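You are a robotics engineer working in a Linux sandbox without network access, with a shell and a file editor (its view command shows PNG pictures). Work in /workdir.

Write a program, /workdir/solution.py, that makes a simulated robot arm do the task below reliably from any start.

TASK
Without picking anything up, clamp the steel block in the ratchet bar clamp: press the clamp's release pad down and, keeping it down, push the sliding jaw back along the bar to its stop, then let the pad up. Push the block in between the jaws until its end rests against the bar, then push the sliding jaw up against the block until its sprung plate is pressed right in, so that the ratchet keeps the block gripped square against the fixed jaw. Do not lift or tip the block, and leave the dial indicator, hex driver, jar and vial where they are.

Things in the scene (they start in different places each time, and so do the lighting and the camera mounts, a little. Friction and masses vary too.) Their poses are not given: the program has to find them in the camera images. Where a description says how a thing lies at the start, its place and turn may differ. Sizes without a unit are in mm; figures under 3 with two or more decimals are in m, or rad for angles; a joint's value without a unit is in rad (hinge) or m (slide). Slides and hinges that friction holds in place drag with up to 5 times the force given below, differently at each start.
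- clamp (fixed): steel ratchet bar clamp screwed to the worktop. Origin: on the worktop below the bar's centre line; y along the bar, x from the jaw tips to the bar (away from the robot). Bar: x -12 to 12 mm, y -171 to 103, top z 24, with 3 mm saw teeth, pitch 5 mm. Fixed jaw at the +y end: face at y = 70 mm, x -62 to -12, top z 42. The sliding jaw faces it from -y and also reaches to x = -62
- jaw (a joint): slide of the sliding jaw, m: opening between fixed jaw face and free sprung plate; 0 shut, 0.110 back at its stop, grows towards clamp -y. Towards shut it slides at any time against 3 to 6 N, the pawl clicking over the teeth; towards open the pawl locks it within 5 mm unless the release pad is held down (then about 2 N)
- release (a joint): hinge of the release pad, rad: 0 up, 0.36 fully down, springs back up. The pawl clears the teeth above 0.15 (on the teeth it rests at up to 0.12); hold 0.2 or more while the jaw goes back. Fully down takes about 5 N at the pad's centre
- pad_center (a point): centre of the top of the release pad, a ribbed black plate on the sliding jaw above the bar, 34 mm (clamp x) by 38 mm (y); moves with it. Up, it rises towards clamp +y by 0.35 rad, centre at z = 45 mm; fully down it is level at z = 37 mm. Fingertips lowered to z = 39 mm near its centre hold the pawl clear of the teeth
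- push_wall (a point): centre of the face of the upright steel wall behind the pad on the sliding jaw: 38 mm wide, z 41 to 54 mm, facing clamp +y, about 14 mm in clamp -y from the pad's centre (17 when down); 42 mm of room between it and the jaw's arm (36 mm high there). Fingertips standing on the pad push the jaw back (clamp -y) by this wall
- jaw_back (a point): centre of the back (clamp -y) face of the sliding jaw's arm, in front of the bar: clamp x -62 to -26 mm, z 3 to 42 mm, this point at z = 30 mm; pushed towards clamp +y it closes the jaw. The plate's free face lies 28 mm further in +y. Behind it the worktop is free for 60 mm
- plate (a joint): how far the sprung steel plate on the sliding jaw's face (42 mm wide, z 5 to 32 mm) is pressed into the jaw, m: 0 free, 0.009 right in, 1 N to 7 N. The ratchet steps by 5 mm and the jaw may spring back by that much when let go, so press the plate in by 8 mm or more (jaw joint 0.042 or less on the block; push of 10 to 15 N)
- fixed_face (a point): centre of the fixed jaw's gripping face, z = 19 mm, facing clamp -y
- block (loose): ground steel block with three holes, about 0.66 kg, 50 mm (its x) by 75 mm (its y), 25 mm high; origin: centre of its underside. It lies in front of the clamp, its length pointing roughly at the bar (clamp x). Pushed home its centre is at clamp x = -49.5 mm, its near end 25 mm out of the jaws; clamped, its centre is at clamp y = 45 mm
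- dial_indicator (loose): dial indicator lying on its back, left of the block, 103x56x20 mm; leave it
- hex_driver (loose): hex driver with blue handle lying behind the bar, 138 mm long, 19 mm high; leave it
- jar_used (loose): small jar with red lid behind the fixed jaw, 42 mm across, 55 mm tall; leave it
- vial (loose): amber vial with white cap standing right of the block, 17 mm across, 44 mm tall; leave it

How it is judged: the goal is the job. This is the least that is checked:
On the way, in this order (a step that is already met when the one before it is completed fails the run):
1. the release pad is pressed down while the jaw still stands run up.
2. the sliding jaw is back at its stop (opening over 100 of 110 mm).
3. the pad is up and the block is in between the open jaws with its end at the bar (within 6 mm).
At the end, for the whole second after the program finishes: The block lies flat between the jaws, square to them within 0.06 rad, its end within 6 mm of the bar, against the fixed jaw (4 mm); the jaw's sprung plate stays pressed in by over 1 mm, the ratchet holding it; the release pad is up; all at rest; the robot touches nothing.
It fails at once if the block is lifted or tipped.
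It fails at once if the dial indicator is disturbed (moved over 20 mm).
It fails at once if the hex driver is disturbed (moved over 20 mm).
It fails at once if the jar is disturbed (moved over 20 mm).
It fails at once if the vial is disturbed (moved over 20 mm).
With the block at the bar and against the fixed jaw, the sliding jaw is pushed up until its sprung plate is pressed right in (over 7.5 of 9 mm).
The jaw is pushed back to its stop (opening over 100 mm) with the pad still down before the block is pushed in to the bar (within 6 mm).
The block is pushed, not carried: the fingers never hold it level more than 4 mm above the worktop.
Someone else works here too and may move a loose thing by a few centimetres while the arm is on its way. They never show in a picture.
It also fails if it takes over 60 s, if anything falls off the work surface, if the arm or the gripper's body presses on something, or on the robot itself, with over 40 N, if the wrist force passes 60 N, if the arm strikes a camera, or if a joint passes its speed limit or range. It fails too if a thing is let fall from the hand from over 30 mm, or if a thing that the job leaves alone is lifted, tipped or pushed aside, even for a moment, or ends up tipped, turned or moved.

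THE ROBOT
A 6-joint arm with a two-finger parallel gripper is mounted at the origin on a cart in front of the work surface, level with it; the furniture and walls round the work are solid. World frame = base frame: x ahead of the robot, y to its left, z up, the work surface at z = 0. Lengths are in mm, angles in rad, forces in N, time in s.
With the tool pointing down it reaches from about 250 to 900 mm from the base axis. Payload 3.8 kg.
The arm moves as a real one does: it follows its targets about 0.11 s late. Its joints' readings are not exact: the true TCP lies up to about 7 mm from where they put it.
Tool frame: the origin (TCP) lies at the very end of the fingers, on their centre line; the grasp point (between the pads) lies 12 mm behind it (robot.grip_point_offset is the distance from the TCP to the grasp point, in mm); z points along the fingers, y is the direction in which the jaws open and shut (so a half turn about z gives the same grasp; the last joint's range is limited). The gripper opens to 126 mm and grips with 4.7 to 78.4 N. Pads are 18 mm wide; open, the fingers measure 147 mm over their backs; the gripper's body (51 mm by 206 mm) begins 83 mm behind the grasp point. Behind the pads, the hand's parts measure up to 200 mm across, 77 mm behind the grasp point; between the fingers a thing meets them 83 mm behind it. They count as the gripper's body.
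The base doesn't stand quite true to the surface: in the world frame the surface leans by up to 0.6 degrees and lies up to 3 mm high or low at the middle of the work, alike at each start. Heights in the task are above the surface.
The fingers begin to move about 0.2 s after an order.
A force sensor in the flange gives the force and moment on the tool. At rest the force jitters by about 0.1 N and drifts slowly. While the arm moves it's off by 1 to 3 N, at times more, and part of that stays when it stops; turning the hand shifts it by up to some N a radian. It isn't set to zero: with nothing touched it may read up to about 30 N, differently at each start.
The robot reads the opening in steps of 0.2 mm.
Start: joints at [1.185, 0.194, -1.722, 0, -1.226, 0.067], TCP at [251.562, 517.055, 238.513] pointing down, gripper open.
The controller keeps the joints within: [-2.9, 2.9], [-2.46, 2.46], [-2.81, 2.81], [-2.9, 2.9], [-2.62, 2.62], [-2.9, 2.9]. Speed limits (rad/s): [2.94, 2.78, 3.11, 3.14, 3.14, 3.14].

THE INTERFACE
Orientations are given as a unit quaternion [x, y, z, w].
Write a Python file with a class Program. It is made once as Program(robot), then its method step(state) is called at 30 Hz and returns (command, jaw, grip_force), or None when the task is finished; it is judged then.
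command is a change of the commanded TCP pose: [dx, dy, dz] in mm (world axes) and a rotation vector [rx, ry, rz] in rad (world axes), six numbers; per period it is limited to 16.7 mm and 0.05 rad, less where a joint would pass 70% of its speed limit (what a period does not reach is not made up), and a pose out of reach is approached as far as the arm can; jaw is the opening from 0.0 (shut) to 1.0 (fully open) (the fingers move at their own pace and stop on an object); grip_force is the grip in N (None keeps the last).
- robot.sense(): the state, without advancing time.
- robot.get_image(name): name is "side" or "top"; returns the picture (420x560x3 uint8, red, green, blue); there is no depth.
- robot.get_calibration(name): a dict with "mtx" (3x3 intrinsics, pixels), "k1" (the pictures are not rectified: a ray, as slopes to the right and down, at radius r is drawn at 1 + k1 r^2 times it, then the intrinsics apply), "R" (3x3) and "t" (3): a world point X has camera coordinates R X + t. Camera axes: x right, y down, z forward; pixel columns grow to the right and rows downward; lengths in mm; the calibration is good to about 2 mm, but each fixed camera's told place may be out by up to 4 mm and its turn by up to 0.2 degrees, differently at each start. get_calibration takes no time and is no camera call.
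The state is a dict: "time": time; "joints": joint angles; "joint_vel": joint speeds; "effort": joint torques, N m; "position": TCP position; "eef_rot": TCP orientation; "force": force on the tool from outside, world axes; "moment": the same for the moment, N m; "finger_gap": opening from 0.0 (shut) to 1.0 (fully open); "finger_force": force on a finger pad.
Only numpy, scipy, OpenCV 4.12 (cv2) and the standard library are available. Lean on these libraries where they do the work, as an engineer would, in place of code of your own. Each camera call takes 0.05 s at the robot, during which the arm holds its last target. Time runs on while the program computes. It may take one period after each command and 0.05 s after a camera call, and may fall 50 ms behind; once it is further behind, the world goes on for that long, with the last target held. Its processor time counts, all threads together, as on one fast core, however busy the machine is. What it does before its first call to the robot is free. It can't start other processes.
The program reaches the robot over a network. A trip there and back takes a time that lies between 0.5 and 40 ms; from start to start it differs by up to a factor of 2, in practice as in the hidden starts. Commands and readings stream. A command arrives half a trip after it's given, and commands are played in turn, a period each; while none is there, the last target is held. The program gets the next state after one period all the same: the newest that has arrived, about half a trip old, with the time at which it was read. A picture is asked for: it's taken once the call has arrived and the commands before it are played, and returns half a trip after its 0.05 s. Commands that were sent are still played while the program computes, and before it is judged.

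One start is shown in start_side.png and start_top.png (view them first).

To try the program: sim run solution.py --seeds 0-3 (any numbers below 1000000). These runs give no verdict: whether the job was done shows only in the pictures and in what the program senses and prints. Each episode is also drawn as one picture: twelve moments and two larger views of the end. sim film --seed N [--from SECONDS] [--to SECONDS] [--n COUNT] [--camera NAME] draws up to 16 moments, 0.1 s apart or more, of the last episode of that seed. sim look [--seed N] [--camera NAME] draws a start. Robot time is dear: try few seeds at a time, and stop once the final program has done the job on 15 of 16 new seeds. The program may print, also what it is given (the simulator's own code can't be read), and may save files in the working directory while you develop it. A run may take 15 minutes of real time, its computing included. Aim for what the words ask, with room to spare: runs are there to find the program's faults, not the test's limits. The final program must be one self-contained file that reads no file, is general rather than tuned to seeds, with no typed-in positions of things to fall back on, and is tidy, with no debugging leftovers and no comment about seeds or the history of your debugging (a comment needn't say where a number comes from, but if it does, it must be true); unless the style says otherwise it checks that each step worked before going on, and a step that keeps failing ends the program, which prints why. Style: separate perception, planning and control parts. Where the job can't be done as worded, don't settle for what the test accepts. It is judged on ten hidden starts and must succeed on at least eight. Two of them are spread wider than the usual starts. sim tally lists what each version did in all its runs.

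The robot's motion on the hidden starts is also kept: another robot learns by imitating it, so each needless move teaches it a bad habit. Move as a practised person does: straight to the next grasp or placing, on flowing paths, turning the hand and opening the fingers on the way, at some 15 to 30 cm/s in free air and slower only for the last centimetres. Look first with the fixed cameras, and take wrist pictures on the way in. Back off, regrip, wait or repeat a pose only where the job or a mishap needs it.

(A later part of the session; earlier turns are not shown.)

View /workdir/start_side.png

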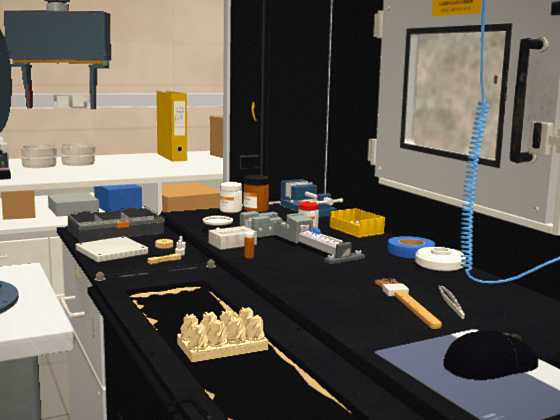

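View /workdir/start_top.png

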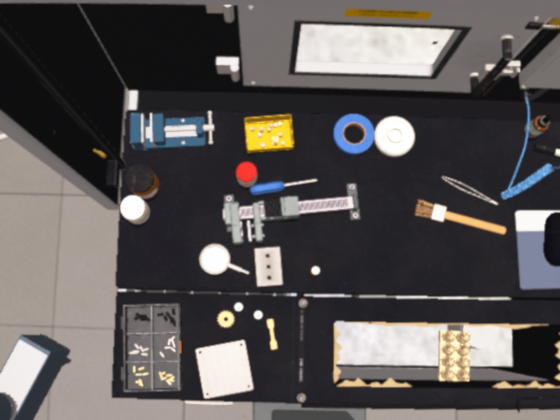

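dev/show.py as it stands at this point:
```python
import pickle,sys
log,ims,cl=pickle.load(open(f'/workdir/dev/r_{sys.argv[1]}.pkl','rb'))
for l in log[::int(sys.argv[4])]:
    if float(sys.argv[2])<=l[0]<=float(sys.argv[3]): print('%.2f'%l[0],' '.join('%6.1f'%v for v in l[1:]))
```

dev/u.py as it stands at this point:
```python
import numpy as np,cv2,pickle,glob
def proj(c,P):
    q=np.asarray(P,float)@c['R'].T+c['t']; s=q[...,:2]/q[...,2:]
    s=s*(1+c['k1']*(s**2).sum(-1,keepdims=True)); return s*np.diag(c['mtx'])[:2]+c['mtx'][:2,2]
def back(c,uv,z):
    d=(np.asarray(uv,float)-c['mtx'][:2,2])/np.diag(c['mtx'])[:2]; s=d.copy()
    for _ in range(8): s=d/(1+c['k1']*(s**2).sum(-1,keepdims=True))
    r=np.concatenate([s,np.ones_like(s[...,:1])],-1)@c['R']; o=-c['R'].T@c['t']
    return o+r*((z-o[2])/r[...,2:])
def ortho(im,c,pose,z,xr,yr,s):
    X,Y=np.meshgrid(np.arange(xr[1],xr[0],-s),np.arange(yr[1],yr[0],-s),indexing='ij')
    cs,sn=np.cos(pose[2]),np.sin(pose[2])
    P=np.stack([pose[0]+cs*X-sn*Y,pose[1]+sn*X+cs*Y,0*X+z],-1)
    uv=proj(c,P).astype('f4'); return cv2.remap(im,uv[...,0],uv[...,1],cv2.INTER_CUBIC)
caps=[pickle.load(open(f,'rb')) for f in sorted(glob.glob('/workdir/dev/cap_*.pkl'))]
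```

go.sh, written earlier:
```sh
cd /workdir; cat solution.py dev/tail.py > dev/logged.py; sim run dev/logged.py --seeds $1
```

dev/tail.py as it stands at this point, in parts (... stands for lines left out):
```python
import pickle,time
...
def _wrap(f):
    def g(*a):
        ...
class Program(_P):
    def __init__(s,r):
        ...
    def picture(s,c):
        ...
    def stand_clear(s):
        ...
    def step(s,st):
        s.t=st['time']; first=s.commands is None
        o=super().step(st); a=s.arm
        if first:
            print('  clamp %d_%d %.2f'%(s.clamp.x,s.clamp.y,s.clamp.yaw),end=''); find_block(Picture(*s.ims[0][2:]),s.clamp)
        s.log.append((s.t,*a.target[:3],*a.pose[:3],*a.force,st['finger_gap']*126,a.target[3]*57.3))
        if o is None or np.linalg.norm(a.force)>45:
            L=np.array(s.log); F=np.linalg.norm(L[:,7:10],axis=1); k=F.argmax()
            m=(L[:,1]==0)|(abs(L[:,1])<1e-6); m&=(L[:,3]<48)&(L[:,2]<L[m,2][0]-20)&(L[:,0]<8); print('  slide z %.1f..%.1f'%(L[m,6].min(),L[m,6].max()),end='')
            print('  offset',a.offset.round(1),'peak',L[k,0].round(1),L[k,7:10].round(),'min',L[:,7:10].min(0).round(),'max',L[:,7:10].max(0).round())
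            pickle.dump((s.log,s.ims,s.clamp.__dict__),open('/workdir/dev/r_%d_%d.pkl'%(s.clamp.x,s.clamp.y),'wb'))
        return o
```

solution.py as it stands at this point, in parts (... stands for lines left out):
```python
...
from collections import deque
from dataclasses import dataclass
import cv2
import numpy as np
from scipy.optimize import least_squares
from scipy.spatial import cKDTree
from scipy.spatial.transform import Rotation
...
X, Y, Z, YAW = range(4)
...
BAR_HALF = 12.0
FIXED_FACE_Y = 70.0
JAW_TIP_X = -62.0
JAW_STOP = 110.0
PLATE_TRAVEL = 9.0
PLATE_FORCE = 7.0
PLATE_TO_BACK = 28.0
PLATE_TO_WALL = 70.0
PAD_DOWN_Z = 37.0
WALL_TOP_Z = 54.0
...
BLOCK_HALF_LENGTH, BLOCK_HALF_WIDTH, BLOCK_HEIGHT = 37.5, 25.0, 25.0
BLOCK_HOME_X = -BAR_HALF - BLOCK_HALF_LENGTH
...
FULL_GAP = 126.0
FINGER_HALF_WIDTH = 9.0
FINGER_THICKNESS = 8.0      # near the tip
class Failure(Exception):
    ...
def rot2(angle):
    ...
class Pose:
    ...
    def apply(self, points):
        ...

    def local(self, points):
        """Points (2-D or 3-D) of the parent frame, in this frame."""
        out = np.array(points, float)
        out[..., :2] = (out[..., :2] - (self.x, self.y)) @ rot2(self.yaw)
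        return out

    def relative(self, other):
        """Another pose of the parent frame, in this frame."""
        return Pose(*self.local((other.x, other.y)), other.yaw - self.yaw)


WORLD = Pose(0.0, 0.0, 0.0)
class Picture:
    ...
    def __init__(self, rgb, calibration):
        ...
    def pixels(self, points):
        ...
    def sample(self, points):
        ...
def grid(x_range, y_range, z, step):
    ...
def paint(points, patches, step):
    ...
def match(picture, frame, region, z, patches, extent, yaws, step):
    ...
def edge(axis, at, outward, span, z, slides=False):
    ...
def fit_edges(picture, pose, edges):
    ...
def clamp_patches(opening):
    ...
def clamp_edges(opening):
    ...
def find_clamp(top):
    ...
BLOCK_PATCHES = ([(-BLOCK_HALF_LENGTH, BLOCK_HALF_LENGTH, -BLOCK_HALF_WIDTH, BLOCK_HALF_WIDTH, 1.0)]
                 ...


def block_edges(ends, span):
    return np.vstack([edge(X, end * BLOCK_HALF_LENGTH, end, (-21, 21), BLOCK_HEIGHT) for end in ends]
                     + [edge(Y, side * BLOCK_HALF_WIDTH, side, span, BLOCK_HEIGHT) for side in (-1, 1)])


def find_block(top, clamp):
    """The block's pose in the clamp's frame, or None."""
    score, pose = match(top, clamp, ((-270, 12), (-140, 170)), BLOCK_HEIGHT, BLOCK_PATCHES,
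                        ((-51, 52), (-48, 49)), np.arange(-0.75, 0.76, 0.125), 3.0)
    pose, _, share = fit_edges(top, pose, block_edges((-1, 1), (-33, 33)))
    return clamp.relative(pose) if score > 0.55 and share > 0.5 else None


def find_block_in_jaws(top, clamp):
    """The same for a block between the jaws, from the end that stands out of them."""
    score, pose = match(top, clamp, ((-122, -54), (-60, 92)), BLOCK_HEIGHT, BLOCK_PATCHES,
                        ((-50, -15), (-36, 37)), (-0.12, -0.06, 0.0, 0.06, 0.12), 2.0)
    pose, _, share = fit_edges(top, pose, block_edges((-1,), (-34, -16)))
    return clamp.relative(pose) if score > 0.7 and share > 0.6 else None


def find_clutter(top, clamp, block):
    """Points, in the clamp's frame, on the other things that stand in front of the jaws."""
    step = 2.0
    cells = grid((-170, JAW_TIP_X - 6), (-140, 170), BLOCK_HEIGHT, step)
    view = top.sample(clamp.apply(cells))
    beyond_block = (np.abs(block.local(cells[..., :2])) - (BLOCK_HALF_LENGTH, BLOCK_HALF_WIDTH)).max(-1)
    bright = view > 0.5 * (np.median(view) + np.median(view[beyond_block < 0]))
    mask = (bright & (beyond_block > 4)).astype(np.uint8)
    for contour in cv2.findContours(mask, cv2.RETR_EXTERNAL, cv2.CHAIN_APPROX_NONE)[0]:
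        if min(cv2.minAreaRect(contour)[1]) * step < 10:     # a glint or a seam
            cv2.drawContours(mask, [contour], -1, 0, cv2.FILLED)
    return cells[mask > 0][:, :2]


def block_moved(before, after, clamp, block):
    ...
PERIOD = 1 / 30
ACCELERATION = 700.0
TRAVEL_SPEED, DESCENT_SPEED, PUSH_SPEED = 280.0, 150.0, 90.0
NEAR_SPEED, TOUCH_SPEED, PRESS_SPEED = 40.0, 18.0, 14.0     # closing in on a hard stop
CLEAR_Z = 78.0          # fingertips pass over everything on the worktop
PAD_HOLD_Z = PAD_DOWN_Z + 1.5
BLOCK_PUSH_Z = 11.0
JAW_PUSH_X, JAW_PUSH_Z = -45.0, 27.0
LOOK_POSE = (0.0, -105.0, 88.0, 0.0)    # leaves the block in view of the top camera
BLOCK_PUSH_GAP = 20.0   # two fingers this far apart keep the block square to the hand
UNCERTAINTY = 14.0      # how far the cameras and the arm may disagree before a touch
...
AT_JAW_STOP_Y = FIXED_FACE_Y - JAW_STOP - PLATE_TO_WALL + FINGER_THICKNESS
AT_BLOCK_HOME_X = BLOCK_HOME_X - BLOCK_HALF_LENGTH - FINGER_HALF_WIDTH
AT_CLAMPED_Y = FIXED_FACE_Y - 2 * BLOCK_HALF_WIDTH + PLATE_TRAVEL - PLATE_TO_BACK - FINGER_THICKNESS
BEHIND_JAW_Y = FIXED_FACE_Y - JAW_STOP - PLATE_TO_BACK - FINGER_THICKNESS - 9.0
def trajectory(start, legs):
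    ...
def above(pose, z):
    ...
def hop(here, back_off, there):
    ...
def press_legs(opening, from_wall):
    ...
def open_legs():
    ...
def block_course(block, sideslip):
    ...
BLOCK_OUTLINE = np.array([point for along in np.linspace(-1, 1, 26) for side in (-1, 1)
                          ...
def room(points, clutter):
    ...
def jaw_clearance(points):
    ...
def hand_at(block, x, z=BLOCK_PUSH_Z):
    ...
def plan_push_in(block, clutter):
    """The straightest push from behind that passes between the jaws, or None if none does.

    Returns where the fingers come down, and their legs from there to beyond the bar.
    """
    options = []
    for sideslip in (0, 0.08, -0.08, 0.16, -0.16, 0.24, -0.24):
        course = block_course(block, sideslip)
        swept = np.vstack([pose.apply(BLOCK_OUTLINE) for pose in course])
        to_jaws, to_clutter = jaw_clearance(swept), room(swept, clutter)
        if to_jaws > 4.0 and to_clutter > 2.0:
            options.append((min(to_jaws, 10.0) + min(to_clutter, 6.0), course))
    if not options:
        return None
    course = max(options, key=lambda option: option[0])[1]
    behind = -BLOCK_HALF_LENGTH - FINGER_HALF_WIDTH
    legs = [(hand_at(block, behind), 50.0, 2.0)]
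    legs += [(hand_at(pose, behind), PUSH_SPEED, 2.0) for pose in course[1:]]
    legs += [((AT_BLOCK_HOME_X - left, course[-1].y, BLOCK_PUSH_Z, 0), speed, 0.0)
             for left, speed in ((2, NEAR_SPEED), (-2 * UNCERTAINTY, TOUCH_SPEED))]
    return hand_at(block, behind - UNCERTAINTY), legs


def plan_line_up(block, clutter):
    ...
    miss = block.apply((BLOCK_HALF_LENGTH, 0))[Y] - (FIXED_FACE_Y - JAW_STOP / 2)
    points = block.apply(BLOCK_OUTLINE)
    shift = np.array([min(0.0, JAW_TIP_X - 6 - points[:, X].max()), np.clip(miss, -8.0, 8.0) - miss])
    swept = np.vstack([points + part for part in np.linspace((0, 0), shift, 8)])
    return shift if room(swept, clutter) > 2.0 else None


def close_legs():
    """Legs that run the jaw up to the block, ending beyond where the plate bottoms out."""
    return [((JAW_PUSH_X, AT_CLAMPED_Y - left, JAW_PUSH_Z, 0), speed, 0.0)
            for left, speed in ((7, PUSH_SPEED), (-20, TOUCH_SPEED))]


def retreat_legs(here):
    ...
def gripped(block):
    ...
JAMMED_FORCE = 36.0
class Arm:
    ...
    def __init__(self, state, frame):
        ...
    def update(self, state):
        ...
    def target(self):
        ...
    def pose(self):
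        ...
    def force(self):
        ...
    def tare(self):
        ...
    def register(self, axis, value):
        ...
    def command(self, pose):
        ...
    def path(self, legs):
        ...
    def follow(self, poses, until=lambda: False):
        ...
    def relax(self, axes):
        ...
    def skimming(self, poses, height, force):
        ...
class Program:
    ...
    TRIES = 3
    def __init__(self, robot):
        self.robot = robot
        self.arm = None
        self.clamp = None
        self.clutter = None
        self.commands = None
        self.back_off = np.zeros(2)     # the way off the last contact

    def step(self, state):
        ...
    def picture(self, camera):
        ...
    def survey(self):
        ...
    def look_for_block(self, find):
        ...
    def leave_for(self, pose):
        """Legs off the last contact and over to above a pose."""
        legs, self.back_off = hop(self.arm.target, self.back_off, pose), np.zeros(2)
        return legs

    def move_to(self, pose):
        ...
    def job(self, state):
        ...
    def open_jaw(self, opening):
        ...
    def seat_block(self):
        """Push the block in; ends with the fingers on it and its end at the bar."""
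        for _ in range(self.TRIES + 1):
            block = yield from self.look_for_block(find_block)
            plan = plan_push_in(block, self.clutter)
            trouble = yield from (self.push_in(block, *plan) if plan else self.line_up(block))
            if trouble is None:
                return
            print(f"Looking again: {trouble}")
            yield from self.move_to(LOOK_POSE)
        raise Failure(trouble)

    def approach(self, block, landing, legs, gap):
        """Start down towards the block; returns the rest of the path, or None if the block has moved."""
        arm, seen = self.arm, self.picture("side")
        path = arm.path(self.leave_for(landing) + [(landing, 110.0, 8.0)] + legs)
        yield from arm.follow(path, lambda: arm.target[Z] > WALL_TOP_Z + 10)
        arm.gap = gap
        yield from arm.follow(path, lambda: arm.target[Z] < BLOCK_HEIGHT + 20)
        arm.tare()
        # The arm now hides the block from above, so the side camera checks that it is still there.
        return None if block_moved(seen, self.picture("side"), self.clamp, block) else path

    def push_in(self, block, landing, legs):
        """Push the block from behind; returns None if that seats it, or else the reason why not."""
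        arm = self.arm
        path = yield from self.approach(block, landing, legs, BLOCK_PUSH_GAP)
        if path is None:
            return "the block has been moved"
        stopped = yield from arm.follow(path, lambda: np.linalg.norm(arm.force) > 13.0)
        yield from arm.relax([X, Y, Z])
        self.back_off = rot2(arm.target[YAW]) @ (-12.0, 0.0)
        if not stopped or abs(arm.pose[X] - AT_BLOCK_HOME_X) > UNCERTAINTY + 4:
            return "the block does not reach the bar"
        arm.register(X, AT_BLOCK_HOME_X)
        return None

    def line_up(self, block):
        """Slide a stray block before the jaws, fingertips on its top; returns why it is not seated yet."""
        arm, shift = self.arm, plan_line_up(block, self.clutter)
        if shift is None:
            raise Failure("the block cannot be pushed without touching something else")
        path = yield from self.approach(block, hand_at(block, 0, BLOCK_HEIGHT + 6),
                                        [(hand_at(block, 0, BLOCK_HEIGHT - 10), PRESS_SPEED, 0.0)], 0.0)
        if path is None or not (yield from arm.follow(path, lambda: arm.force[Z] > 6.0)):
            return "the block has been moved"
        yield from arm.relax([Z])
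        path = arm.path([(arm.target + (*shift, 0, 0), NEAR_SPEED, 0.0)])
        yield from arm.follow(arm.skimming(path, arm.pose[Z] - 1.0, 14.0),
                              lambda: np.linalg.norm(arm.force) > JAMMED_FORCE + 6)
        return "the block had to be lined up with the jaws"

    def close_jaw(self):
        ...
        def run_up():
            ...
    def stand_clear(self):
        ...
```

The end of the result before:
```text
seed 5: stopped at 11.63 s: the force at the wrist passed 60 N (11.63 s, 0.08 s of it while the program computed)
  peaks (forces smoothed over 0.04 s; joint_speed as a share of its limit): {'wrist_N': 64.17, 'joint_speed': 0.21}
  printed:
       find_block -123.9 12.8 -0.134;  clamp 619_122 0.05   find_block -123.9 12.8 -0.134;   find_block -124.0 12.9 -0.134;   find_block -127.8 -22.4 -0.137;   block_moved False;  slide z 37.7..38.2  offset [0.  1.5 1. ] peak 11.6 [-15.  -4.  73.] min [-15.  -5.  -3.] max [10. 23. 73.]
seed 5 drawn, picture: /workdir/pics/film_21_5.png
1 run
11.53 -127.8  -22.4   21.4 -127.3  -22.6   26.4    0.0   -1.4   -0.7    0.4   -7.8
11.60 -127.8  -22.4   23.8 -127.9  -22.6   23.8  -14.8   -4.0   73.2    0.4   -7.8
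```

```bash
cd /workdir; python3 - <<'E'
s=open('solution.py').read()
def rep(a,b):
    global s
    assert s.count(a)==1,a
    s=s.replace(a,b)
rep("def approach(self, block, landing, legs, gap):","def approach(self, block, legs, gap):")
rep("arm.path(self.leave_for(landing) + [(landing, 110.0, 8.0)] + legs)","arm.path(self.leave_for(legs[0][0]) + legs)")
rep("def push_in(self, block, landing, legs):","def push_in(self, block, legs):")
rep("self.approach(block, landing, legs, BLOCK_PUSH_GAP)","self.approach(block, legs, BLOCK_PUSH_GAP)")
rep('''            plan = plan_push_in(block, self.clutter)
            trouble = yield from (self.push_in(block, *plan) if plan else self.line_up(block))''',
'''            legs = plan_push_in(block, self.clutter)
            trouble = yield from (self.push_in(block, legs) if legs else self.line_up(block))''')
rep('''    """The straightest push from behind that passes between the jaws, or None if none does.

    Returns where the fingers come down, and their legs from there to beyond the bar.
    """''','''    """Legs down behind the block and on to beyond the bar, by the straightest free course, or None."""''')
rep("legs = [(hand_at(block, behind), 50.0, 2.0)]","legs = [(hand_at(block, behind - UNCERTAINTY), 110.0, 7.0), (hand_at(block, behind), 50.0, 2.0)]")
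rep("return hand_at(block, behind - UNCERTAINTY), legs","return legs")
rep('''self.approach(block, hand_at(block, 0, BLOCK_HEIGHT + 6),
                                        [(hand_at(block, 0, BLOCK_HEIGHT - 10), PRESS_SPEED, 0.0)], 0.0)''','''self.approach(block, touch_top_legs(block), 0.0)''')
rep("def close_legs():",'''def touch_top_legs(block):
    """Legs down on to the middle of the block, ending below its top."""
    return [(hand_at(block, 0, BLOCK_HEIGHT + left), speed, 0.0)
            for left, speed in ((16, DESCENT_SPEED), (6, NEAR_SPEED), (-10, PRESS_SPEED))]


def close_legs():''')
open('solution.py','w').write(s)
E
cat solution.py dev/tail.py dev/fault.py > dev/faulty.py; sim run dev/faulty.py --seeds 5; python3 dev/show.py 619_122 11.3 14.3 2
```

```text
seed 5: ran (23.62 s, 0.08 s of it while the program computed)
  peaks (forces smoothed over 0.04 s; joint_speed as a share of its limit): {'wrist_N': 38.31, 'joint_speed': 0.21}
  printed:
       find_block -123.9 12.8 -0.134;  clamp 619_122 0.05   find_block -123.9 12.8 -0.134;   find_block -124.0 12.9 -0.134;   find_block -127.8 -22.4 -0.137;   block_moved False;Looking again: the block had to be lined up with the jaws
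       find_block -129.4 9.9 -0.138;   block_moved False;  close miss 0.2;   find_block_in_jaws -49.8 45.4 0.000;Done: the block is clamped.
      slide z 37.7..38.2  offset [7.3 1.5 1. ] peak 12.3 [-7. -6. 38.] min [-14. -28.  -7.] max [10. 23. 38.]
seed 5 drawn, picture: /workdir/pics/film_22_5.png
1 run
11.33 -127.8  -22.4   37.7 -127.6  -22.6   45.3    0.6   -1.4   -1.3    0.4   -7.8
11.40 -127.8  -22.4   35.0 -127.2  -22.5   41.9    0.4   -0.6   -1.3    0.4   -7.8
11.47 -127.8  -22.4   32.3 -126.9  -22.5   39.3    0.2   -0.7   -0.2    0.4   -7.8
11.53 -127.8  -22.4   30.2 -126.7  -22.5   36.9    0.5   -1.1   -0.3    0.4   -7.8
11.60 -127.8  -22.4   29.2 -126.8  -22.2   34.3    0.4   -0.1   -0.5    0.4   -7.8
11.67 -127.8  -22.4   28.3 -127.3  -22.0   32.0    0.7   -0.6   -0.3    0.4   -7.8
11.73 -127.8  -22.4   27.3 -127.5  -21.8   30.4    0.3   -1.0   -0.8    0.4   -7.8
11.80 -127.8  -22.4   26.4 -127.5  -21.7   29.5   -0.2   -1.3   -0.6    0.4   -7.8
11.87 -127.8  -22.4   25.5 -127.3  -21.6   28.7    0.2   -1.3   -0.3    0.4   -7.8
11.93 -127.8  -22.4   24.5 -127.2  -21.6   27.9    0.4   -1.2   -0.6    0.4   -7.8
12.00 -127.8  -22.4   23.6 -127.2  -21.6   26.9    0.6   -1.1   -0.6    0.4   -7.8
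12.07 -127.8  -22.4   22.7 -127.3  -21.6   25.9    0.5   -0.9   -0.8    0.4   -7.8
12.13 -127.8  -22.4   21.7 -127.4  -21.6   24.9    1.1   -1.0   -0.5    0.4   -7.8
12.20 -127.8  -22.4   24.1 -127.4  -21.7   24.1   -3.0   -1.1   15.2    0.4   -7.8
12.27 -127.8  -20.9   24.1 -127.4  -21.6   24.0   -7.4   -0.5   37.7    0.4   -7.8
12.33 -127.8  -18.2   24.2 -127.4  -21.6   24.0   -6.7   -5.9   37.7    0.4   -7.8
12.40 -127.8  -15.6   24.3 -127.3  -21.3   24.0   -2.9  -11.2   31.1    0.4   -7.8
12.47 -127.8  -12.9   24.3 -127.4  -19.5   24.0    2.5   -9.5   24.6    0.4   -7.8
12.53 -127.8  -10.2   24.5 -127.8  -17.1   24.0    1.9  -10.0   24.5    0.4   -7.8
12.60 -127.8   -7.6   24.5 -128.2  -14.5   24.0    1.8   -9.3   24.6    0.4   -7.8
12.67 -127.8   -4.9   24.6 -128.6  -11.8   24.0    1.0   -9.4   20.2    0.4   -7.8
12.73 -127.8   -2.2   24.6 -128.9   -9.1   24.1    1.0   -5.8   11.5    0.4   -7.8
12.80 -127.8    0.4   24.4 -129.2   -6.4   24.1    1.1   -5.1    8.2    0.4   -7.8
12.87 -127.8    3.1   24.5 -129.3   -3.7   24.1    0.3   -6.9   15.0    0.4   -7.8
12.93 -127.8    5.8   24.5 -129.1   -1.0   24.1    0.1   -7.4   14.4    0.4   -7.8
13.00 -127.8    8.4   24.4 -128.9    1.7   24.1   -0.5   -7.0   13.5    0.4   -7.8
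13.07 -127.8   11.0   24.3 -128.7    4.4   24.1    0.1   -7.1   14.0    0.4   -7.8
13.13 -127.8   12.1   24.4 -128.6    7.1   24.1   -0.3   -6.9   14.8    0.4   -7.8
13.20 -127.8   12.1   26.0 -128.4    9.6   24.1   -0.1   -6.4   14.5    0.4   -7.8
13.27 -127.8   12.1   30.6 -128.3   11.2   24.1    0.2   -5.0    8.8    0.4   -7.8
13.33 -127.8   12.1   38.4 -128.8   11.6   24.2    3.8   -0.8    2.2    0.4   -7.8
13.40 -127.8   12.1   49.3 -131.8   10.9   25.2   -0.1   -0.5   -2.2    0.4   -7.8
13.47 -127.1   11.4   62.0 -133.8   10.3   30.7   -0.2   -1.0   -2.1    0.4   -7.8
13.53 -123.8    8.5   71.2 -133.0   10.6   41.7   -0.1   -1.4   -1.3    0.4   -7.6
13.60 -118.0    3.1   76.9 -130.3   11.3   55.0   -0.4    0.2   -0.4    0.4   -7.2
13.67 -109.2   -5.0   79.5 -126.3   11.3   66.7   -1.1   -0.4   -0.9    0.4   -6.7
13.73  -97.8  -15.4   80.3 -120.1    7.8   74.9    0.3   -1.3   -0.3    0.4   -6.0
13.80  -84.4  -27.7   81.4 -110.4    0.9   81.0   -0.5   -0.2   -0.1    0.4   -5.2
13.87  -70.7  -40.2   82.5  -98.8   -8.8   84.6   -1.3   -0.7    0.4    0.4   -4.3
13.93  -57.0  -52.8   83.5  -86.0  -20.6   86.1    1.3   -0.7   -0.2    0.4   -3.5
14.00  -43.2  -65.4   84.6  -72.4  -33.3   86.8    0.5   -0.1   -0.2    0.4   -2.6
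14.07  -30.3  -77.2   85.6  -58.6  -46.2   87.5   -0.7   -0.7   -2.2    0.4   -1.9
14.13  -19.7  -87.0   86.5  -44.8  -58.9   88.4   -1.6    0.4   -0.7    0.4   -1.2
14.20  -11.4  -94.6   87.1  -31.6  -70.9   89.3    0.9    0.4   -1.1    0.4   -0.7
14.27   -5.3 -100.2   87.6  -20.1  -81.3   90.2    0.8   -0.9   -1.7    0.4   -0.3
```

```bash
cd /workdir; python3 - <<'E'
s=open('solution.py').read()
def rep(a,b):
    global s
    assert s.count(a)==1,a
    s=s.replace(a,b)
rep('''        # The arm now hides the block from above, so the side camera checks that it is still there.
        return None if block_moved(seen, self.picture("side"), self.clamp, block) else path
''','''        # The arm now hides the block from above, so the side camera checks that it is still there.
        # It may call off one approach only, lest the hand's own shadow hold up the job.
        if not self.called_off and block_moved(seen, self.picture("side"), self.clamp, block):
            self.called_off = True
            return None
        return path
''')
rep("        self.commands = None\n","        self.commands = None\n        self.called_off = False\n")
open('solution.py','w').write(s)
E
cd dev; cat > t3.py <<'E'
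import sys; sys.path.insert(0,'/workdir')
from u import pickle,proj
from solution import *
log,ims,cl=pickle.load(open('r_615_246.pkl','rb')); cl=Pose(**cl)
for name,(im,c) in (('shadowed',ims[1][2:]),('lit',ims[0][2:])):
  b=find_block(Picture(im,c),cl)
  for kind in ('arm','shade'):
    out=[]
    for cut in (-30,-22,-15,-8,0,8,15):
      P=np.array([(60,cut+18,25),(-60,cut-18,25),(-60,-120,25),(60,-120,25)],float)
      m=np.zeros(im.shape[:2],'f4'); cv2.fillPoly(m,[proj(c,cl.apply(b.apply(P))).round().astype('i4')],1); m=cv2.GaussianBlur(m,(0,0),.7)[...,None]
      j=(im*(1-m)+m*(200 if kind=='arm' else im*.45)).astype('u1'); r=find_block(Picture(j,c),cl)
      out.append('None' if r is None else '%.1f,%.1f,%.2f'%(r.x-b.x,r.y-b.y,r.yaw-b.yaw))
    print(name,kind,out)
E
python3 t3.py; cd ..; awk 'length>110' solution.py; sed -n '/- planning/,$p' solution.py
```

```text
shadowed arm ['None', 'None', 'None', 'None', 'None', 'None', 'None']
shadowed shade ['-0.1,0.1,0.01', '-0.1,0.1,-0.00', '-0.1,0.1,-0.01', '-0.1,-0.0,-0.00', '-0.0,-0.0,-0.00', '-0.1,-0.0,0.00', 'None']
lit arm ['None', 'None', 'None', 'None', 'None', 'None', 'None']
lit shade ['-0.0,0.1,0.01', '-0.1,0.1,-0.00', '-0.0,0.1,-0.00', '-0.0,0.0,-0.00', '-0.0,0.0,0.00', '-0.0,0.0,0.00', '-0.0,0.1,0.00']
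            ((0, y, PAD_DOWN_Z + 6, 0), 35.0, 0.0), ((0, y, PAD_DOWN_Z - UNCERTAINTY - 5, 0), PRESS_SPEED, 0.0)]
                          for point in ((along, side), (side, along))]) * (BLOCK_HALF_LENGTH, BLOCK_HALF_WIDTH)
# ------------------------------------------------------------------ planning
# A leg is (hand pose, speed, radius by which its end corner is rounded).

PERIOD = 1 / 30
ACCELERATION = 700.0
TRAVEL_SPEED, DESCENT_SPEED, PUSH_SPEED = 280.0, 150.0, 90.0
NEAR_SPEED, TOUCH_SPEED, PRESS_SPEED = 40.0, 18.0, 14.0     # closing in on a hard stop
CLEAR_Z = 78.0          # fingertips pass over everything on the worktop
PAD_HOLD_Z = PAD_DOWN_Z + 1.5
BLOCK_PUSH_Z = 11.0
JAW_PUSH_X, JAW_PUSH_Z = -45.0, 27.0
LOOK_POSE = (0.0, -105.0, 88.0, 0.0)    # leaves the block in view of the top camera
BLOCK_PUSH_GAP = 20.0   # two fingers this far apart keep the block square to the hand
UNCERTAINTY = 14.0      # how far the cameras and the arm may disagree before a touch

# Where the fingers are at each hard stop.
AT_JAW_STOP_Y = FIXED_FACE_Y - JAW_STOP - PLATE_TO_WALL + FINGER_THICKNESS
AT_BLOCK_HOME_X = BLOCK_HOME_X - BLOCK_HALF_LENGTH - FINGER_HALF_WIDTH
AT_CLAMPED_Y = FIXED_FACE_Y - 2 * BLOCK_HALF_WIDTH + PLATE_TRAVEL - PLATE_TO_BACK - FINGER_THICKNESS
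BEHIND_JAW_Y = FIXED_FACE_Y - JAW_STOP - PLATE_TO_BACK - FINGER_THICKNESS - 9.0


def trajectory(start, legs):
    """Hand poses, a period apart, along the legs from rest to rest."""
    metric = (1, 1, 1, 60)
    corners = np.array([start] + [leg[0] for leg in legs], float)
    lengths = np.maximum(np.linalg.norm(np.diff(corners, axis=0) * metric, axis=1), 1e-6)
    points, caps = [corners[:1]], [[0.0]]
    for i, (_, speed, radius) in enumerate(legs):
        corner = corners[i + 1]
        radius = min(radius, *(0.5 * lengths[i:i + 2])) if i + 1 < len(legs) else 0.0
        entry = corner + (corners[i] - corner) * radius / lengths[i]
        points.append(np.linspace(points[-1][-1], entry, int(lengths[i]) + 3)[1:])
        caps.append(np.full(len(points[-1]), speed))
        if radius > 0:
            leave = corner + (corners[i + 2] - corner) * radius / lengths[i + 1]
            u = np.linspace(0, 1, int(2 * radius) + 5)[1:, None]
            points.append((1 - u) ** 2 * entry + 2 * u * (1 - u) * corner + u ** 2 * leave)
            caps.append(np.full(len(u), max(speed, legs[i + 1][1])))
    points, speed = np.vstack(points), np.concatenate(caps)
    distinct = np.append(True, np.linalg.norm(np.diff(points, axis=0), axis=1) > 1e-6)
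    points, speed = points[distinct], speed[distinct]
    if len(points) < 3:
        return iter(points[-1:])

    # Limit the speed in the bends, then the acceleration along the path both ways.
    steps = np.diff(points, axis=0) * metric
    ds = np.linalg.norm(steps, axis=1)
    bend = np.linalg.norm(np.diff(steps / ds[:, None], axis=0), axis=1) / (0.5 * (ds[1:] + ds[:-1]))
    speed[1:-1] = np.minimum(speed[1:-1], np.sqrt(1.5 * ACCELERATION / (bend + 1e-9)))
    speed[-1] = 0.0
    gain = 2 * ACCELERATION * np.append(0, np.cumsum(ds))
    squared = np.minimum.accumulate(speed ** 2 - gain) + gain
    squared = np.minimum.accumulate((squared + gain)[::-1])[::-1] - gain
    speed = np.sqrt(np.maximum(squared, 0))
    times = np.append(0, np.cumsum(2 * ds / (speed[1:] + speed[:-1] + 1e-9)))
    ticks = np.arange(PERIOD, times[-1] + PERIOD, PERIOD)
    return iter(np.column_stack([np.interp(ticks, times, column) for column in points.T]))


def above(pose, z):
    return np.array([pose[X], pose[Y], z, pose[YAW]])


def hop(here, back_off, there):
    """Legs that back off from a contact, then arch over to above another pose."""
    free = here + np.append(back_off, (0, 0))
    top = max(CLEAR_Z, there[Z])
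    return [(free, 60.0, 4.0), (above(free, max(CLEAR_Z, here[Z])), TRAVEL_SPEED, 25.0),
            (above(there, top), TRAVEL_SPEED, 25.0)]


def press_legs(opening, from_wall):
    """Legs from high up down on to the release pad, ending below where it bottoms out."""
    y = FIXED_FACE_Y - opening - PLATE_TO_WALL + from_wall
    return [((0, y, 120, 0), TRAVEL_SPEED, 50.0), ((0, y, WALL_TOP_Z + 4, 0), DESCENT_SPEED, 0.0),
            ((0, y, PAD_DOWN_Z + 6, 0), 35.0, 0.0), ((0, y, PAD_DOWN_Z - UNCERTAINTY - 5, 0), PRESS_SPEED, 0.0)]


def open_legs():
    """Legs that run the jaw back, ending beyond its stop."""
    return [((0, AT_JAW_STOP_Y + left, PAD_HOLD_Z, 0), speed, 0.0)
            for left, speed in ((18, PUSH_SPEED), (6, NEAR_SPEED), (-UNCERTAINTY - 10, TOUCH_SPEED))]


def block_course(block, sideslip):
    """Poses through which a block pushed from behind turns square and runs up to the bar."""
    xs = np.linspace(block.x, max(BLOCK_HOME_X - 15, block.x + 1), 13)
    left = np.clip(1 - (xs - block.x) / max(30.0, 180 * abs(block.yaw)), 0, 1)
    yaws = block.yaw * left
    slopes = np.tan(yaws + sideslip * np.linspace(1, 0, len(xs)) ** 0.5)
    ys = block.y + np.append(0, np.cumsum(0.5 * (slopes[1:] + slopes[:-1]) * np.diff(xs)))
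    return [Pose(*pose) for pose in zip(xs, ys, yaws)]


BLOCK_OUTLINE = np.array([point for along in np.linspace(-1, 1, 26) for side in (-1, 1)
                          for point in ((along, side), (side, along))]) * (BLOCK_HALF_LENGTH, BLOCK_HALF_WIDTH)


def room(points, clutter):
    """The least distance from points to the clutter."""
    return cKDTree(clutter).query(points)[0].min() if len(clutter) else np.inf


def jaw_clearance(points):
    """The least room between points and either open jaw."""
    ys = points[points[:, X] > JAW_TIP_X - 4, Y]
    return min(FIXED_FACE_Y - ys.max(), ys.min() - (FIXED_FACE_Y - JAW_STOP))


def hand_at(block, x, z=BLOCK_PUSH_Z):
    """The hand pose, square to the block, at a point along its centre line."""
    return np.array([*block.apply((x, 0)), z, block.yaw])


def plan_push_in(block, clutter):
    """Legs down behind the block and on to beyond the bar, by the straightest free course, or None."""
    options = []
    for sideslip in (0, 0.08, -0.08, 0.16, -0.16, 0.24, -0.24):
        course = block_course(block, sideslip)
        swept = np.vstack([pose.apply(BLOCK_OUTLINE) for pose in course])
        to_jaws, to_clutter = jaw_clearance(swept), room(swept, clutter)
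        if to_jaws > 4.0 and to_clutter > 2.0:
            options.append((min(to_jaws, 10.0) + min(to_clutter, 6.0), course))
    if not options:
        return None
    course = max(options, key=lambda option: option[0])[1]
    behind = -BLOCK_HALF_LENGTH - FINGER_HALF_WIDTH
    legs = [(hand_at(block, behind - UNCERTAINTY), 110.0, 7.0), (hand_at(block, behind), 50.0, 2.0)]
    legs += [(hand_at(pose, behind), PUSH_SPEED, 2.0) for pose in course[1:]]
    legs += [((AT_BLOCK_HOME_X - left, course[-1].y, BLOCK_PUSH_Z, 0), speed, 0.0)
             for left, speed in ((2, NEAR_SPEED), (-2 * UNCERTAINTY, TOUCH_SPEED))]
    return legs


def plan_line_up(block, clutter):
    """The shift (x, y) that brings the block before the open jaws, or None if its way is not free."""
    miss = block.apply((BLOCK_HALF_LENGTH, 0))[Y] - (FIXED_FACE_Y - JAW_STOP / 2)
    points = block.apply(BLOCK_OUTLINE)
    shift = np.array([min(0.0, JAW_TIP_X - 6 - points[:, X].max()), np.clip(miss, -8.0, 8.0) - miss])
    swept = np.vstack([points + part for part in np.linspace((0, 0), shift, 8)])
    return shift if room(swept, clutter) > 2.0 else None


def touch_top_legs(block):
    """Legs down on to the middle of the block, ending below its top."""
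    return [(hand_at(block, 0, BLOCK_HEIGHT + left), speed, 0.0)
            for left, speed in ((16, DESCENT_SPEED), (6, NEAR_SPEED), (-10, PRESS_SPEED))]


def close_legs():
    """Legs that run the jaw up to the block, ending beyond where the plate bottoms out."""
    return [((JAW_PUSH_X, AT_CLAMPED_Y - left, JAW_PUSH_Z, 0), speed, 0.0)
            for left, speed in ((7, PUSH_SPEED), (-20, TOUCH_SPEED))]


def retreat_legs(here):
    """Legs off the back of the shut jaw, rising clear of its housing on the way to the look pose."""
    return [(here - (0, 14, 0, 0), 100.0, 7.0), (above(here - (0, 45, 0, 0), CLEAR_Z), TRAVEL_SPEED, 20.0),
            (LOOK_POSE, TRAVEL_SPEED, 0.0)]


def gripped(block):
    return (block.x > BLOCK_HOME_X - 5.0 and block.y > FIXED_FACE_Y - BLOCK_HALF_WIDTH - 4.0
            and abs(block.yaw) < 0.06)


# ------------------------------------------------------------------- control

JAMMED_FORCE = 36.0


class Arm:
    """Streams hand poses given in a work frame, and reads position and force in it."""

    def __init__(self, state, frame):
        self.frame = frame
        self.offset = np.zeros(3)   # where the arm reads a point, less where it lies in the frame
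        self.gap = 0.0
        self.state = state
        self._forces = deque([state["force"]], maxlen=5)
        self._bias = state["force"]
        tool_x = Rotation.from_quat(state["eef_rot"]).as_matrix()[:, X]
        self._sent = np.append(state["position"], np.arctan2(tool_x[Y], tool_x[X]))

    def update(self, state):
        self.state = state
        self._forces.append(state["force"])

    @property
    def target(self):
        return np.append(self.frame.local(self._sent[:3]) - self.offset, self._sent[YAW] - self.frame.yaw)

    @property
    def pose(self):
        return np.append(self.frame.local(self.state["position"]) - self.offset, self.target[YAW])

    @property
    def force(self):
        return Pose(0, 0, self.frame.yaw).local(self.state["force"] - self._bias)

    def tare(self):
        self._bias = np.median(self._forces, axis=0)

    def register(self, axis, value):
        """Shift the work frame so that the fingers are now at this value along an axis."""
        self.offset[axis] += self.pose[axis] - value

    def command(self, pose):
        goal = np.append(self.frame.apply(pose[:3] + self.offset), pose[YAW] + self.frame.yaw)
        change, self._sent = goal - self._sent, goal
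        return np.array([*change[:3], 0.0, 0.0, change[YAW]]), self.gap / FULL_GAP, 40.0

    def path(self, legs):
        return trajectory(self.target, legs)

    def follow(self, poses, until=lambda: False):
        """Play poses until the condition holds; returns whether it did. The rest stay unplayed."""
        while not until():
            pose = next(poses, None)
            if pose is None:
                return False
            yield self.command(pose)
        return True

    def relax(self, axes):
        """Stop leaning on a contact: bring the target back to where the fingers are."""
        pose = self.target
        pose[axes] = self.pose[axes]
        yield self.command(pose)

    def skimming(self, poses, height, force):
        """The poses, held at a height, easing up off a stop that bears with more than this force.

        After a press, friction in the joints holds the arm some millimetres below its target.
        """
        trim = 2.0
        for pose in poses:
            error = height - self.pose[Z]
            trim = np.clip(trim + 0.05 * error + (0.1 if self.force[Z] > force else 0.0), -3.0, 5.0)
            yield above(pose, height + trim + error)


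class Program:
    """Does the steps of the job in turn, checking each."""

    TRIES = 3

    def __init__(self, robot):
        self.robot = robot
        self.arm = None
        self.clamp = None
        self.clutter = None
        self.commands = None
        self.called_off = False
        self.back_off = np.zeros(2)     # the way off the last contact

    def step(self, state):
        if self.commands is None:
            self.commands = self.job(state)
        else:
            self.arm.update(state)
        try:
            return next(self.commands, None)
        except Failure as why:
            print(f"Stopped: {why}")
            return None

    def picture(self, camera):
        return Picture(self.robot.get_image(camera), self.robot.get_calibration(camera))

    def survey(self):
        """Find the clamp and the things in front of it; returns the jaw's opening."""
        for _ in range(self.TRIES):
            top = self.picture("top")
            self.clamp, opening = find_clamp(top) or (None, None)
            block = self.clamp and find_block(top, self.clamp)
            if block:
                self.clutter = find_clutter(top, self.clamp, block)
                return opening
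        raise Failure(f"the top camera does not show the {'block' if self.clamp else 'clamp'}")

    def look_for_block(self, find):
        """Find the block from above, taking the arm further aside if it hides it."""
        for aside in (0.0, 50.0, 100.0):
            if aside:
                print("Retrying: the block is not in view")
                yield from self.move_to(np.subtract(LOOK_POSE, (0, aside, 0, 0)))
            block = find(self.picture("top"), self.clamp)
            if block is not None:
                return block
        raise Failure("the top camera does not show the block where it should be")

    def leave_for(self, pose):
        """Legs off the last contact and over to above a pose."""
        legs, self.back_off = hop(self.arm.target, self.back_off, pose), np.zeros(2)
        return legs

    def move_to(self, pose):
        yield from self.arm.follow(self.arm.path(self.leave_for(pose)))

    def job(self, state):
        opening = self.survey()
        self.arm = Arm(state, self.clamp)
        yield from self.open_jaw(opening)
        yield from self.seat_block()
        yield from self.close_jaw()
        yield from self.stand_clear()
        print("Done: the block is clamped.")

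    def open_jaw(self, opening):
        """Press the pad down and run the jaw back; ends with the fingers on the pad at the stop."""
        arm, from_wall, lift = self.arm, 20.0, []
        for _ in range(self.TRIES):
            path = arm.path(lift + press_legs(opening, from_wall))
            yield from arm.follow(path, lambda: arm.target[Z] > CLEAR_Z)
            yield from arm.follow(path, lambda: arm.target[Z] < WALL_TOP_Z + 5)
            arm.tare()
            landed = yield from arm.follow(path, lambda: arm.force[Z] > 9.0)
            yield from arm.relax([Z])
            if not landed or arm.pose[Z] > (PAD_DOWN_Z + WALL_TOP_Z) / 2 + 1:
                trouble = "the fingers do not press the release pad down"
                from_wall += 7.0
            else:
                arm.register(Z, PAD_DOWN_Z)
                path = arm.skimming(arm.path(open_legs()), PAD_HOLD_Z, 10.0)
                # Rubbing on the pad must not be taken for the stop, so the limit rises with the load.
                stopped = yield from arm.follow(
                    path, lambda: arm.force[Y] > np.clip(arm.force[Z] + 6.0, 17.0, 26.0))
                yield from arm.relax([Y])
                short = arm.pose[Y] - AT_JAW_STOP_Y
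                if stopped and short < UNCERTAINTY:
                    arm.register(Y, AT_JAW_STOP_Y)
                    self.back_off = np.array([0.0, 3.0])
                    return
                trouble = "the jaw does not go back to its stop"
                opening = max(opening, min(JAW_STOP - short, JAW_STOP))
            print(f"Retrying: {trouble}")
            lift = [(above(arm.target, CLEAR_Z + 10), DESCENT_SPEED, 5.0)]
        raise Failure(trouble)

    def seat_block(self):
        """Push the block in; ends with the fingers on it and its end at the bar."""
        for _ in range(self.TRIES + 1):
            block = yield from self.look_for_block(find_block)
            legs = plan_push_in(block, self.clutter)
            trouble = yield from (self.push_in(block, legs) if legs else self.line_up(block))
            if trouble is None:
                return
            print(f"Looking again: {trouble}")
            yield from self.move_to(LOOK_POSE)
        raise Failure(trouble)

    def approach(self, block, legs, gap):
        """Start down towards the block; returns the rest of the path, or None if the block has moved."""
        arm, seen = self.arm, self.picture("side")
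        path = arm.path(self.leave_for(legs[0][0]) + legs)
        yield from arm.follow(path, lambda: arm.target[Z] > WALL_TOP_Z + 10)
        arm.gap = gap
        yield from arm.follow(path, lambda: arm.target[Z] < BLOCK_HEIGHT + 20)
        arm.tare()
        # The arm now hides the block from above, so the side camera checks that it is still there.
        # It may call off one approach only, lest the hand's own shadow hold up the job.
        if not self.called_off and block_moved(seen, self.picture("side"), self.clamp, block):
            self.called_off = True
            return None
        return path

    def push_in(self, block, legs):
        """Push the block from behind; returns None if that seats it, or else the reason why not."""
        arm = self.arm
        path = yield from self.approach(block, legs, BLOCK_PUSH_GAP)
        if path is None:
            return "the block has been moved"
        stopped = yield from arm.follow(path, lambda: np.linalg.norm(arm.force) > 13.0)
        yield from arm.relax([X, Y, Z])
        self.back_off = rot2(arm.target[YAW]) @ (-12.0, 0.0)
        if not stopped or abs(arm.pose[X] - AT_BLOCK_HOME_X) > UNCERTAINTY + 4:
            return "the block does not reach the bar"
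        arm.register(X, AT_BLOCK_HOME_X)
        return None

    def line_up(self, block):
        """Slide a stray block before the jaws, fingertips on its top; returns why it is not seated yet."""
        arm, shift = self.arm, plan_line_up(block, self.clutter)
        if shift is None:
            raise Failure("the block cannot be pushed without touching something else")
        path = yield from self.approach(block, touch_top_legs(block), 0.0)
        if path is None or not (yield from arm.follow(path, lambda: arm.force[Z] > 6.0)):
            return "the block has been moved"
        yield from arm.relax([Z])
        path = arm.path([(arm.target + (*shift, 0, 0), NEAR_SPEED, 0.0)])
        yield from arm.follow(arm.skimming(path, arm.pose[Z] - 1.0, 14.0),
                              lambda: np.linalg.norm(arm.force) > JAMMED_FORCE + 6)
        return "the block had to be lined up with the jaws"

    def close_jaw(self):
        """Run the jaw up until the plate is right in; ends with the fingers on the jaw."""
        arm, drags = self.arm, []

        def run_up():
            drags.append(-arm.force[Y])
            return arm.pose[Y] > AT_CLAMPED_Y - PLATE_TRAVEL or drags[-1] > JAMMED_FORCE

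        landing = (JAW_PUSH_X, BEHIND_JAW_Y, JAW_PUSH_Z, 0.0)
        path = arm.path(self.leave_for(landing) + [(landing, DESCENT_SPEED, 6.0)] + close_legs())
        yield from arm.follow(path, lambda: arm.target[Z] > BLOCK_HEIGHT + 15)
        arm.gap = 0.0
        yield from arm.follow(path, lambda: arm.target[Z] < JAW_PUSH_Z + 3)
        arm.tare()
        for _ in range(self.TRIES):
            yield from arm.follow(path, run_up)
            # The plate is right in when the force clearly passes the jaw's drag plus the spring.
            home_force = np.clip(np.median(drags[-15:]) + PLATE_FORCE + 5.0, 19.0, JAMMED_FORCE)
            stopped = yield from arm.follow(path, lambda: -arm.force[Y] > home_force)
            yield from arm.relax([Y])
            miss = arm.pose[Y] - AT_CLAMPED_Y
            if not stopped or miss > 10.0:
                raise Failure("the jaw closes without meeting the block")
            if miss > -4.0:
                return
            print("Retrying: the jaw stops short")
            back = (arm.target - (0, 12, 0, 0), PUSH_SPEED, 0.0)
            yield from arm.follow(arm.path([back]))
            path = arm.path(close_legs())
        raise Failure("the jaw jams before its plate is pressed in")

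    def stand_clear(self):
        """Draw the hand back and up, and check the grip from above."""
        yield from self.arm.follow(self.arm.path(retreat_legs(self.arm.target)))
        block = yield from self.look_for_block(find_block_in_jaws)
        if not gripped(block):
            raise Failure("the block is not square against the bar and the fixed jaw")
```

```bash
cd /workdir; python3 - <<'E'
s=open('solution.py').read()
def rep(a,b):
    global s
    assert s.count(a)==1,a
    s=s.replace(a,b)
def between(a,b,new):
    global s
    i=s.index(a); j=s.index(b,i) if b else len(s)
    s=s[:i]+new+s[j:]
between("def find_block(","def find_clutter",'''WHOLE_BLOCK = block_edges((-1, 1), (-33, 33))
NEAR_END = block_edges((-1,), (-34, -16))   # the part that stands out of the jaws


def fit_block(top, clamp, guess, edges):
    """The block's pose in the clamp's frame if most of these edges show close to a guess, else None."""
    pose, _, share = fit_edges(top, clamp.absolute(guess), edges)
    return clamp.relative(pose) if share > 0.65 else None


def find_block(top, clamp, last_seen=None):
    """The block's pose in the clamp's frame, or None."""
    block = last_seen and fit_block(top, clamp, last_seen, WHOLE_BLOCK)
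    if block:
        return block
    score, pose = match(top, clamp, ((-270, 12), (-140, 170)), BLOCK_HEIGHT, BLOCK_PATCHES,
                        ((-51, 52), (-48, 49)), np.arange(-0.75, 0.76, 0.125), 3.0)
    return fit_block(top, clamp, clamp.relative(pose), WHOLE_BLOCK) if score > 0.5 else None


def find_clamped_block(top, clamp):
    """The same for a block that should lie against the bar and the fixed jaw."""
    return fit_block(top, clamp, Pose(BLOCK_HOME_X, FIXED_FACE_Y - BLOCK_HALF_WIDTH, 0.0), NEAR_END)


''')
rep('''    def relative(self''','''    def absolute(self, other):
        """Another pose of this frame, in the parent frame."""
        return Pose(*self.apply((other.x, other.y)), other.yaw + self.yaw)

    def relative(self''')
rep('''            block = self.clamp and find_block(top, self.clamp)
            if block:
                self.clutter = find_clutter(top, self.clamp, block)
                return opening
''','''            block = self.clamp and find_block(top, self.clamp)
            if block:
                self.clutter = find_clutter(top, self.clamp, block)
                return opening, block
''')
rep("returns the jaw's opening.","returns the jaw's opening and the block.")
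rep("        opening = self.survey()","        opening, block = self.survey()")
rep("self.seat_block()","self.seat_block(block)")
rep("def seat_block(self):","def seat_block(self, block):")
rep("self.look_for_block(find_block)\n","self.look_for_block(find_block, block)\n")
rep("def look_for_block(self, find):","def look_for_block(self, find, *hints):")
rep('''find(self.picture("top"), self.clamp)''','''find(self.picture("top"), self.clamp, *hints)''')
rep("find_block_in_jaws","find_clamped_block")
rep('''            ((0, y, PAD_DOWN_Z + 6, 0), 35.0, 0.0), ((0''','''            ((0, y, PAD_DOWN_Z + 6, 0), 35.0, 0.0),
            ((0''')
between("BLOCK_OUTLINE =","def room",'''BLOCK_OUTLINE = np.multiply([point for along in np.linspace(-1, 1, 26) for side in (-1, 1)
                             for point in ((along, side), (side, along))],
                            (BLOCK_HALF_LENGTH, BLOCK_HALF_WIDTH))


''')
rep("    metric = (1, 1, 1, 60)\n","    metric = (1, 1, 1, 60)      # a radian of yaw counts as 60 mm of path\n")
rep("Lengths are in mm, angles","Lengths are in mm, angles") 
open('solution.py','w').write(s)
t=open('dev/tail.py').read().replace('find_block_in_jaws','find_clamped_block').replace("; find_block(Picture(*s.ims[0][2:]),s.clamp)","")
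open('dev/tail.py','w').write(t)
E
cd dev; sed -i 's/r=find_block(Picture(j,c),cl)/r=find_block(Picture(j,c),cl,b)/' t3.py; cat >> t3.py <<'E'
import glob
rng=np.random.default_rng(0); bad=0;n=0
for f in glob.glob('r_*.pkl'):
    log,ims,cl=pickle.load(open(f,'rb')); cl=Pose(**cl); T=[Picture(*i[2:]) for i in ims if i[0]=='top']
    b=find_block(T[1],cl); r=find_clamped_block(T[-1],cl); print(f,r and np.round([r.x,r.y,r.yaw],2))
    for _ in range(40):   # stale guesses must never be accepted
        a=rng.uniform(0,6.28); d=rng.uniform(0,45); g=Pose(b.x+d*np.cos(a),b.y+d*np.sin(a),b.yaw+rng.uniform(-.2,.2)*rng.integers(2))
        r=find_block(T[1],cl,g); n+=1
        if r is None or max(abs(r.x-b.x),abs(r.y-b.y),50*abs(r.yaw-b.yaw))>1.5: bad+=1; print('bad',r,b)
print(bad,n)
E
python3 t3.py
```

```text
shadowed arm ['-0.1,0.2,0.01', '-0.1,0.3,-0.00', 'None', 'None', 'None', 'None', 'None']
shadowed shade ['-0.1,0.1,0.01', '-0.0,0.1,-0.00', '-0.0,0.1,-0.01', '-0.1,-0.0,-0.00', '-0.0,-0.0,-0.00', '-0.1,-0.0,-0.00', '-0.0,0.0,0.00']
lit arm ['-0.1,0.2,0.01', '-0.1,0.3,-0.00', 'None', 'None', 'None', 'None', 'None']
lit shade ['-0.0,0.1,0.00', '-0.0,0.1,-0.00', '-0.0,0.1,-0.01', '-0.0,0.0,0.00', '-0.0,0.0,0.00', '-0.1,0.0,0.00', '-0.0,0.1,0.00']
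r_619_152.pkl [-49.68  45.35   0.  ]
r_624_90.pkl [-49.9   44.82  -0.  ]
r_612_70.pkl [-50.19  45.55   0.  ]
r_615_246.pkl [-51.01  44.05  -0.  ]
r_616_101.pkl [-50.07  45.22   0.  ]
bad Pose(x=np.float64(-123.22680948104689), y=np.float64(20.84459555045911), yaw=np.float64(-0.07347588540968876)) Pose(x=np.float64(-123.85697309022146), y=np.float64(14.076495461312387), yaw=np.float64(-0.10529302831803775))
bad Pose(x=np.float64(-123.11336719215997), y=np.float64(21.287437149887477), yaw=np.float64(-0.08888088394006964)) Pose(x=np.float64(-123.85697309022146), y=np.float64(14.076495461312387), yaw=np.float64(-0.10529302831803775))
bad Pose(x=np.float64(-123.53261157015719), y=np.float64(16.98236398426475), yaw=np.float64(-0.09365106498541809)) Pose(x=np.float64(-123.85697309022146), y=np.float64(14.076495461312387), yaw=np.float64(-0.10529302831803775))
r_619_122.pkl [-49.76  45.41   0.  ]
r_629_41.pkl [-49.84  45.02  -0.  ]
r_612_132.pkl [-49.59  44.72   0.  ]
r_616_212.pkl [-4.977e+01  4.544e+01  1.000e-02]
bad Pose(x=np.float64(-121.16129618612113), y=np.float64(23.361920987867386), yaw=np.float64(0.05903228413634984)) Pose(x=np.float64(-120.98357784685784), y=np.float64(22.51886584054892), yaw=np.float64(0.09999064501998003))
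4 360
```

```bash
cd /workdir; sh dev/go.sh 100-107 | grep -v drawn
```

```text
seed 100: ran (15.14 s, 0.11 s of it while the program computed)
  peaks (forces smoothed over 0.04 s; joint_speed as a share of its limit): {'wrist_N': 26.88, 'joint_speed': 0.2}
  printed:
       find_block -121.3 18.3 0.100;  clamp 614_16 -0.02   find_block -121.2 18.3 0.101;   block_moved False;  close miss 0.4;   find_clamped_block -49.2 45.4 0.011;Done: the block is clamped.
      slide z 37.9..39.3  offset [7.9 6.  0.9] peak 4.1 [-3.  7. 27.] min [-12. -28.  -4.] max [11. 23. 27.]
seed 101: ran (14.75 s, 0.09 s of it while the program computed)
  peaks (forces smoothed over 0.04 s; joint_speed as a share of its limit): {'wrist_N': 22.78, 'joint_speed': 0.21}
  printed:
       find_block -121.0 23.5 -0.042;  clamp 632_81 0.16   find_block -121.0 23.4 -0.035;   block_moved False;  close miss 0.1;   find_clamped_block -50.2 45.3 0.016;Done: the block is clamped.
      slide z 37.4..41.6  offset [ 5.4 -0.4  1.2] peak 5.6 [-4. 21.  9.] min [-14. -22.  -3.] max [ 6. 21. 22.]
seed 102: ran (14.43 s, 0.09 s of it while the program computed)
  peaks (forces smoothed over 0.04 s; joint_speed as a share of its limit): {'wrist_N': 22.71, 'joint_speed': 0.18}
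  printed:
       find_block -116.2 14.3 0.021;  clamp 632_177 0.05   find_block -116.2 14.3 0.022;   block_moved False;  close miss 0.2;   find_clamped_block -49.9 45.0 0.004;Done: the block is clamped.
      slide z 37.6..38.3  offset [ 1.  -0.8  1.2] peak 3.7 [-2.  4. 23.] min [-12. -23.  -3.] max [ 8. 23. 23.]
seed 103: ran (14.82 s, 0.1 s of it while the program computed)
  peaks (forces smoothed over 0.04 s; joint_speed as a share of its limit): {'wrist_N': 27.36, 'joint_speed': 0.17}
  printed:
       find_block -118.8 15.2 0.069;  clamp 615_208 0.03   find_block -118.9 15.3 0.068;   block_moved False;  close miss 0.3;   find_clamped_block -50.0 44.9 0.007;Done: the block is clamped.
      slide z 38.0..39.6  offset [ 4.9 -5.9  1. ] peak 12.4 [ -2. -26.  11.] min [-16. -26.  -6.] max [10. 25. 21.]
seed 104: ran (14.75 s, 0.11 s of it while the program computed)
  peaks (forces smoothed over 0.04 s; joint_speed as a share of its limit): {'wrist_N': 24.36, 'joint_speed': 0.2}
  printed:
       find_block -119.7 10.9 -0.013;  clamp 609_195 0.22   find_block -120.4 10.9 -0.015;   block_moved False;  close miss 0.3;   find_clamped_block -50.9 43.3 -0.056;Done: the block is clamped.
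      slide z 37.9..40.8  offset [11.1  0.1  0.9] peak 3.7 [-3.  3. 25.] min [-15. -22.  -7.] max [11. 23. 25.]
seed 105: ran (14.79 s, 0.08 s of it while the program computed)
  peaks (forces smoothed over 0.04 s; joint_speed as a share of its limit): {'wrist_N': 28.5, 'joint_speed': 0.19}
  printed:
       find_block -119.7 9.2 0.012;  clamp 625_221 0.12   find_block -119.7 9.3 0.012;   block_moved False;  close miss 0.1;   find_clamped_block -49.9 45.1 0.006;Done: the block is clamped.
      slide z 37.7..38.4  offset [ 1.9 -4.2  1.1] peak 12.4 [ -1. -27.  12.] min [-14. -27.  -5.] max [ 9. 22. 23.]
seed 106: ran (15.02 s, 0.14 s of it while the program computed)
  peaks (forces smoothed over 0.04 s; joint_speed as a share of its limit): {'wrist_N': 24.68, 'joint_speed': 0.2}
  printed:
       find_block -110.7 8.6 -0.108;  clamp 613_73 0.12   find_block -110.7 8.6 -0.108;   block_moved False;  close miss 0.6;   find_clamped_block -48.9 45.0 -0.008;Done: the block is clamped.
      slide z 37.7..41.9  offset [11.3  2.   0.8] peak 4.0 [-1.  2. 26.] min [-13. -25.  -4.] max [ 7. 24. 26.]
seed 107: ran (14.82 s, 0.08 s of it while the program computed)
  peaks (forces smoothed over 0.04 s; joint_speed as a share of its limit): {'wrist_N': 29.31, 'joint_speed': 0.22}
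  printed:
       find_block -118.3 6.9 0.145;  clamp 613_112 0.21   find_block -118.4 7.3 0.140;   block_moved False;  close miss 0.3;   find_clamped_block -49.8 45.1 -0.001;Done: the block is clamped.
      slide z 37.5..39.3  offset [5.9 3.2 1. ] peak 12.4 [  0. -30.   5.] min [-15. -30.  -6.] max [ 6. 24. 25.]
8 run
```

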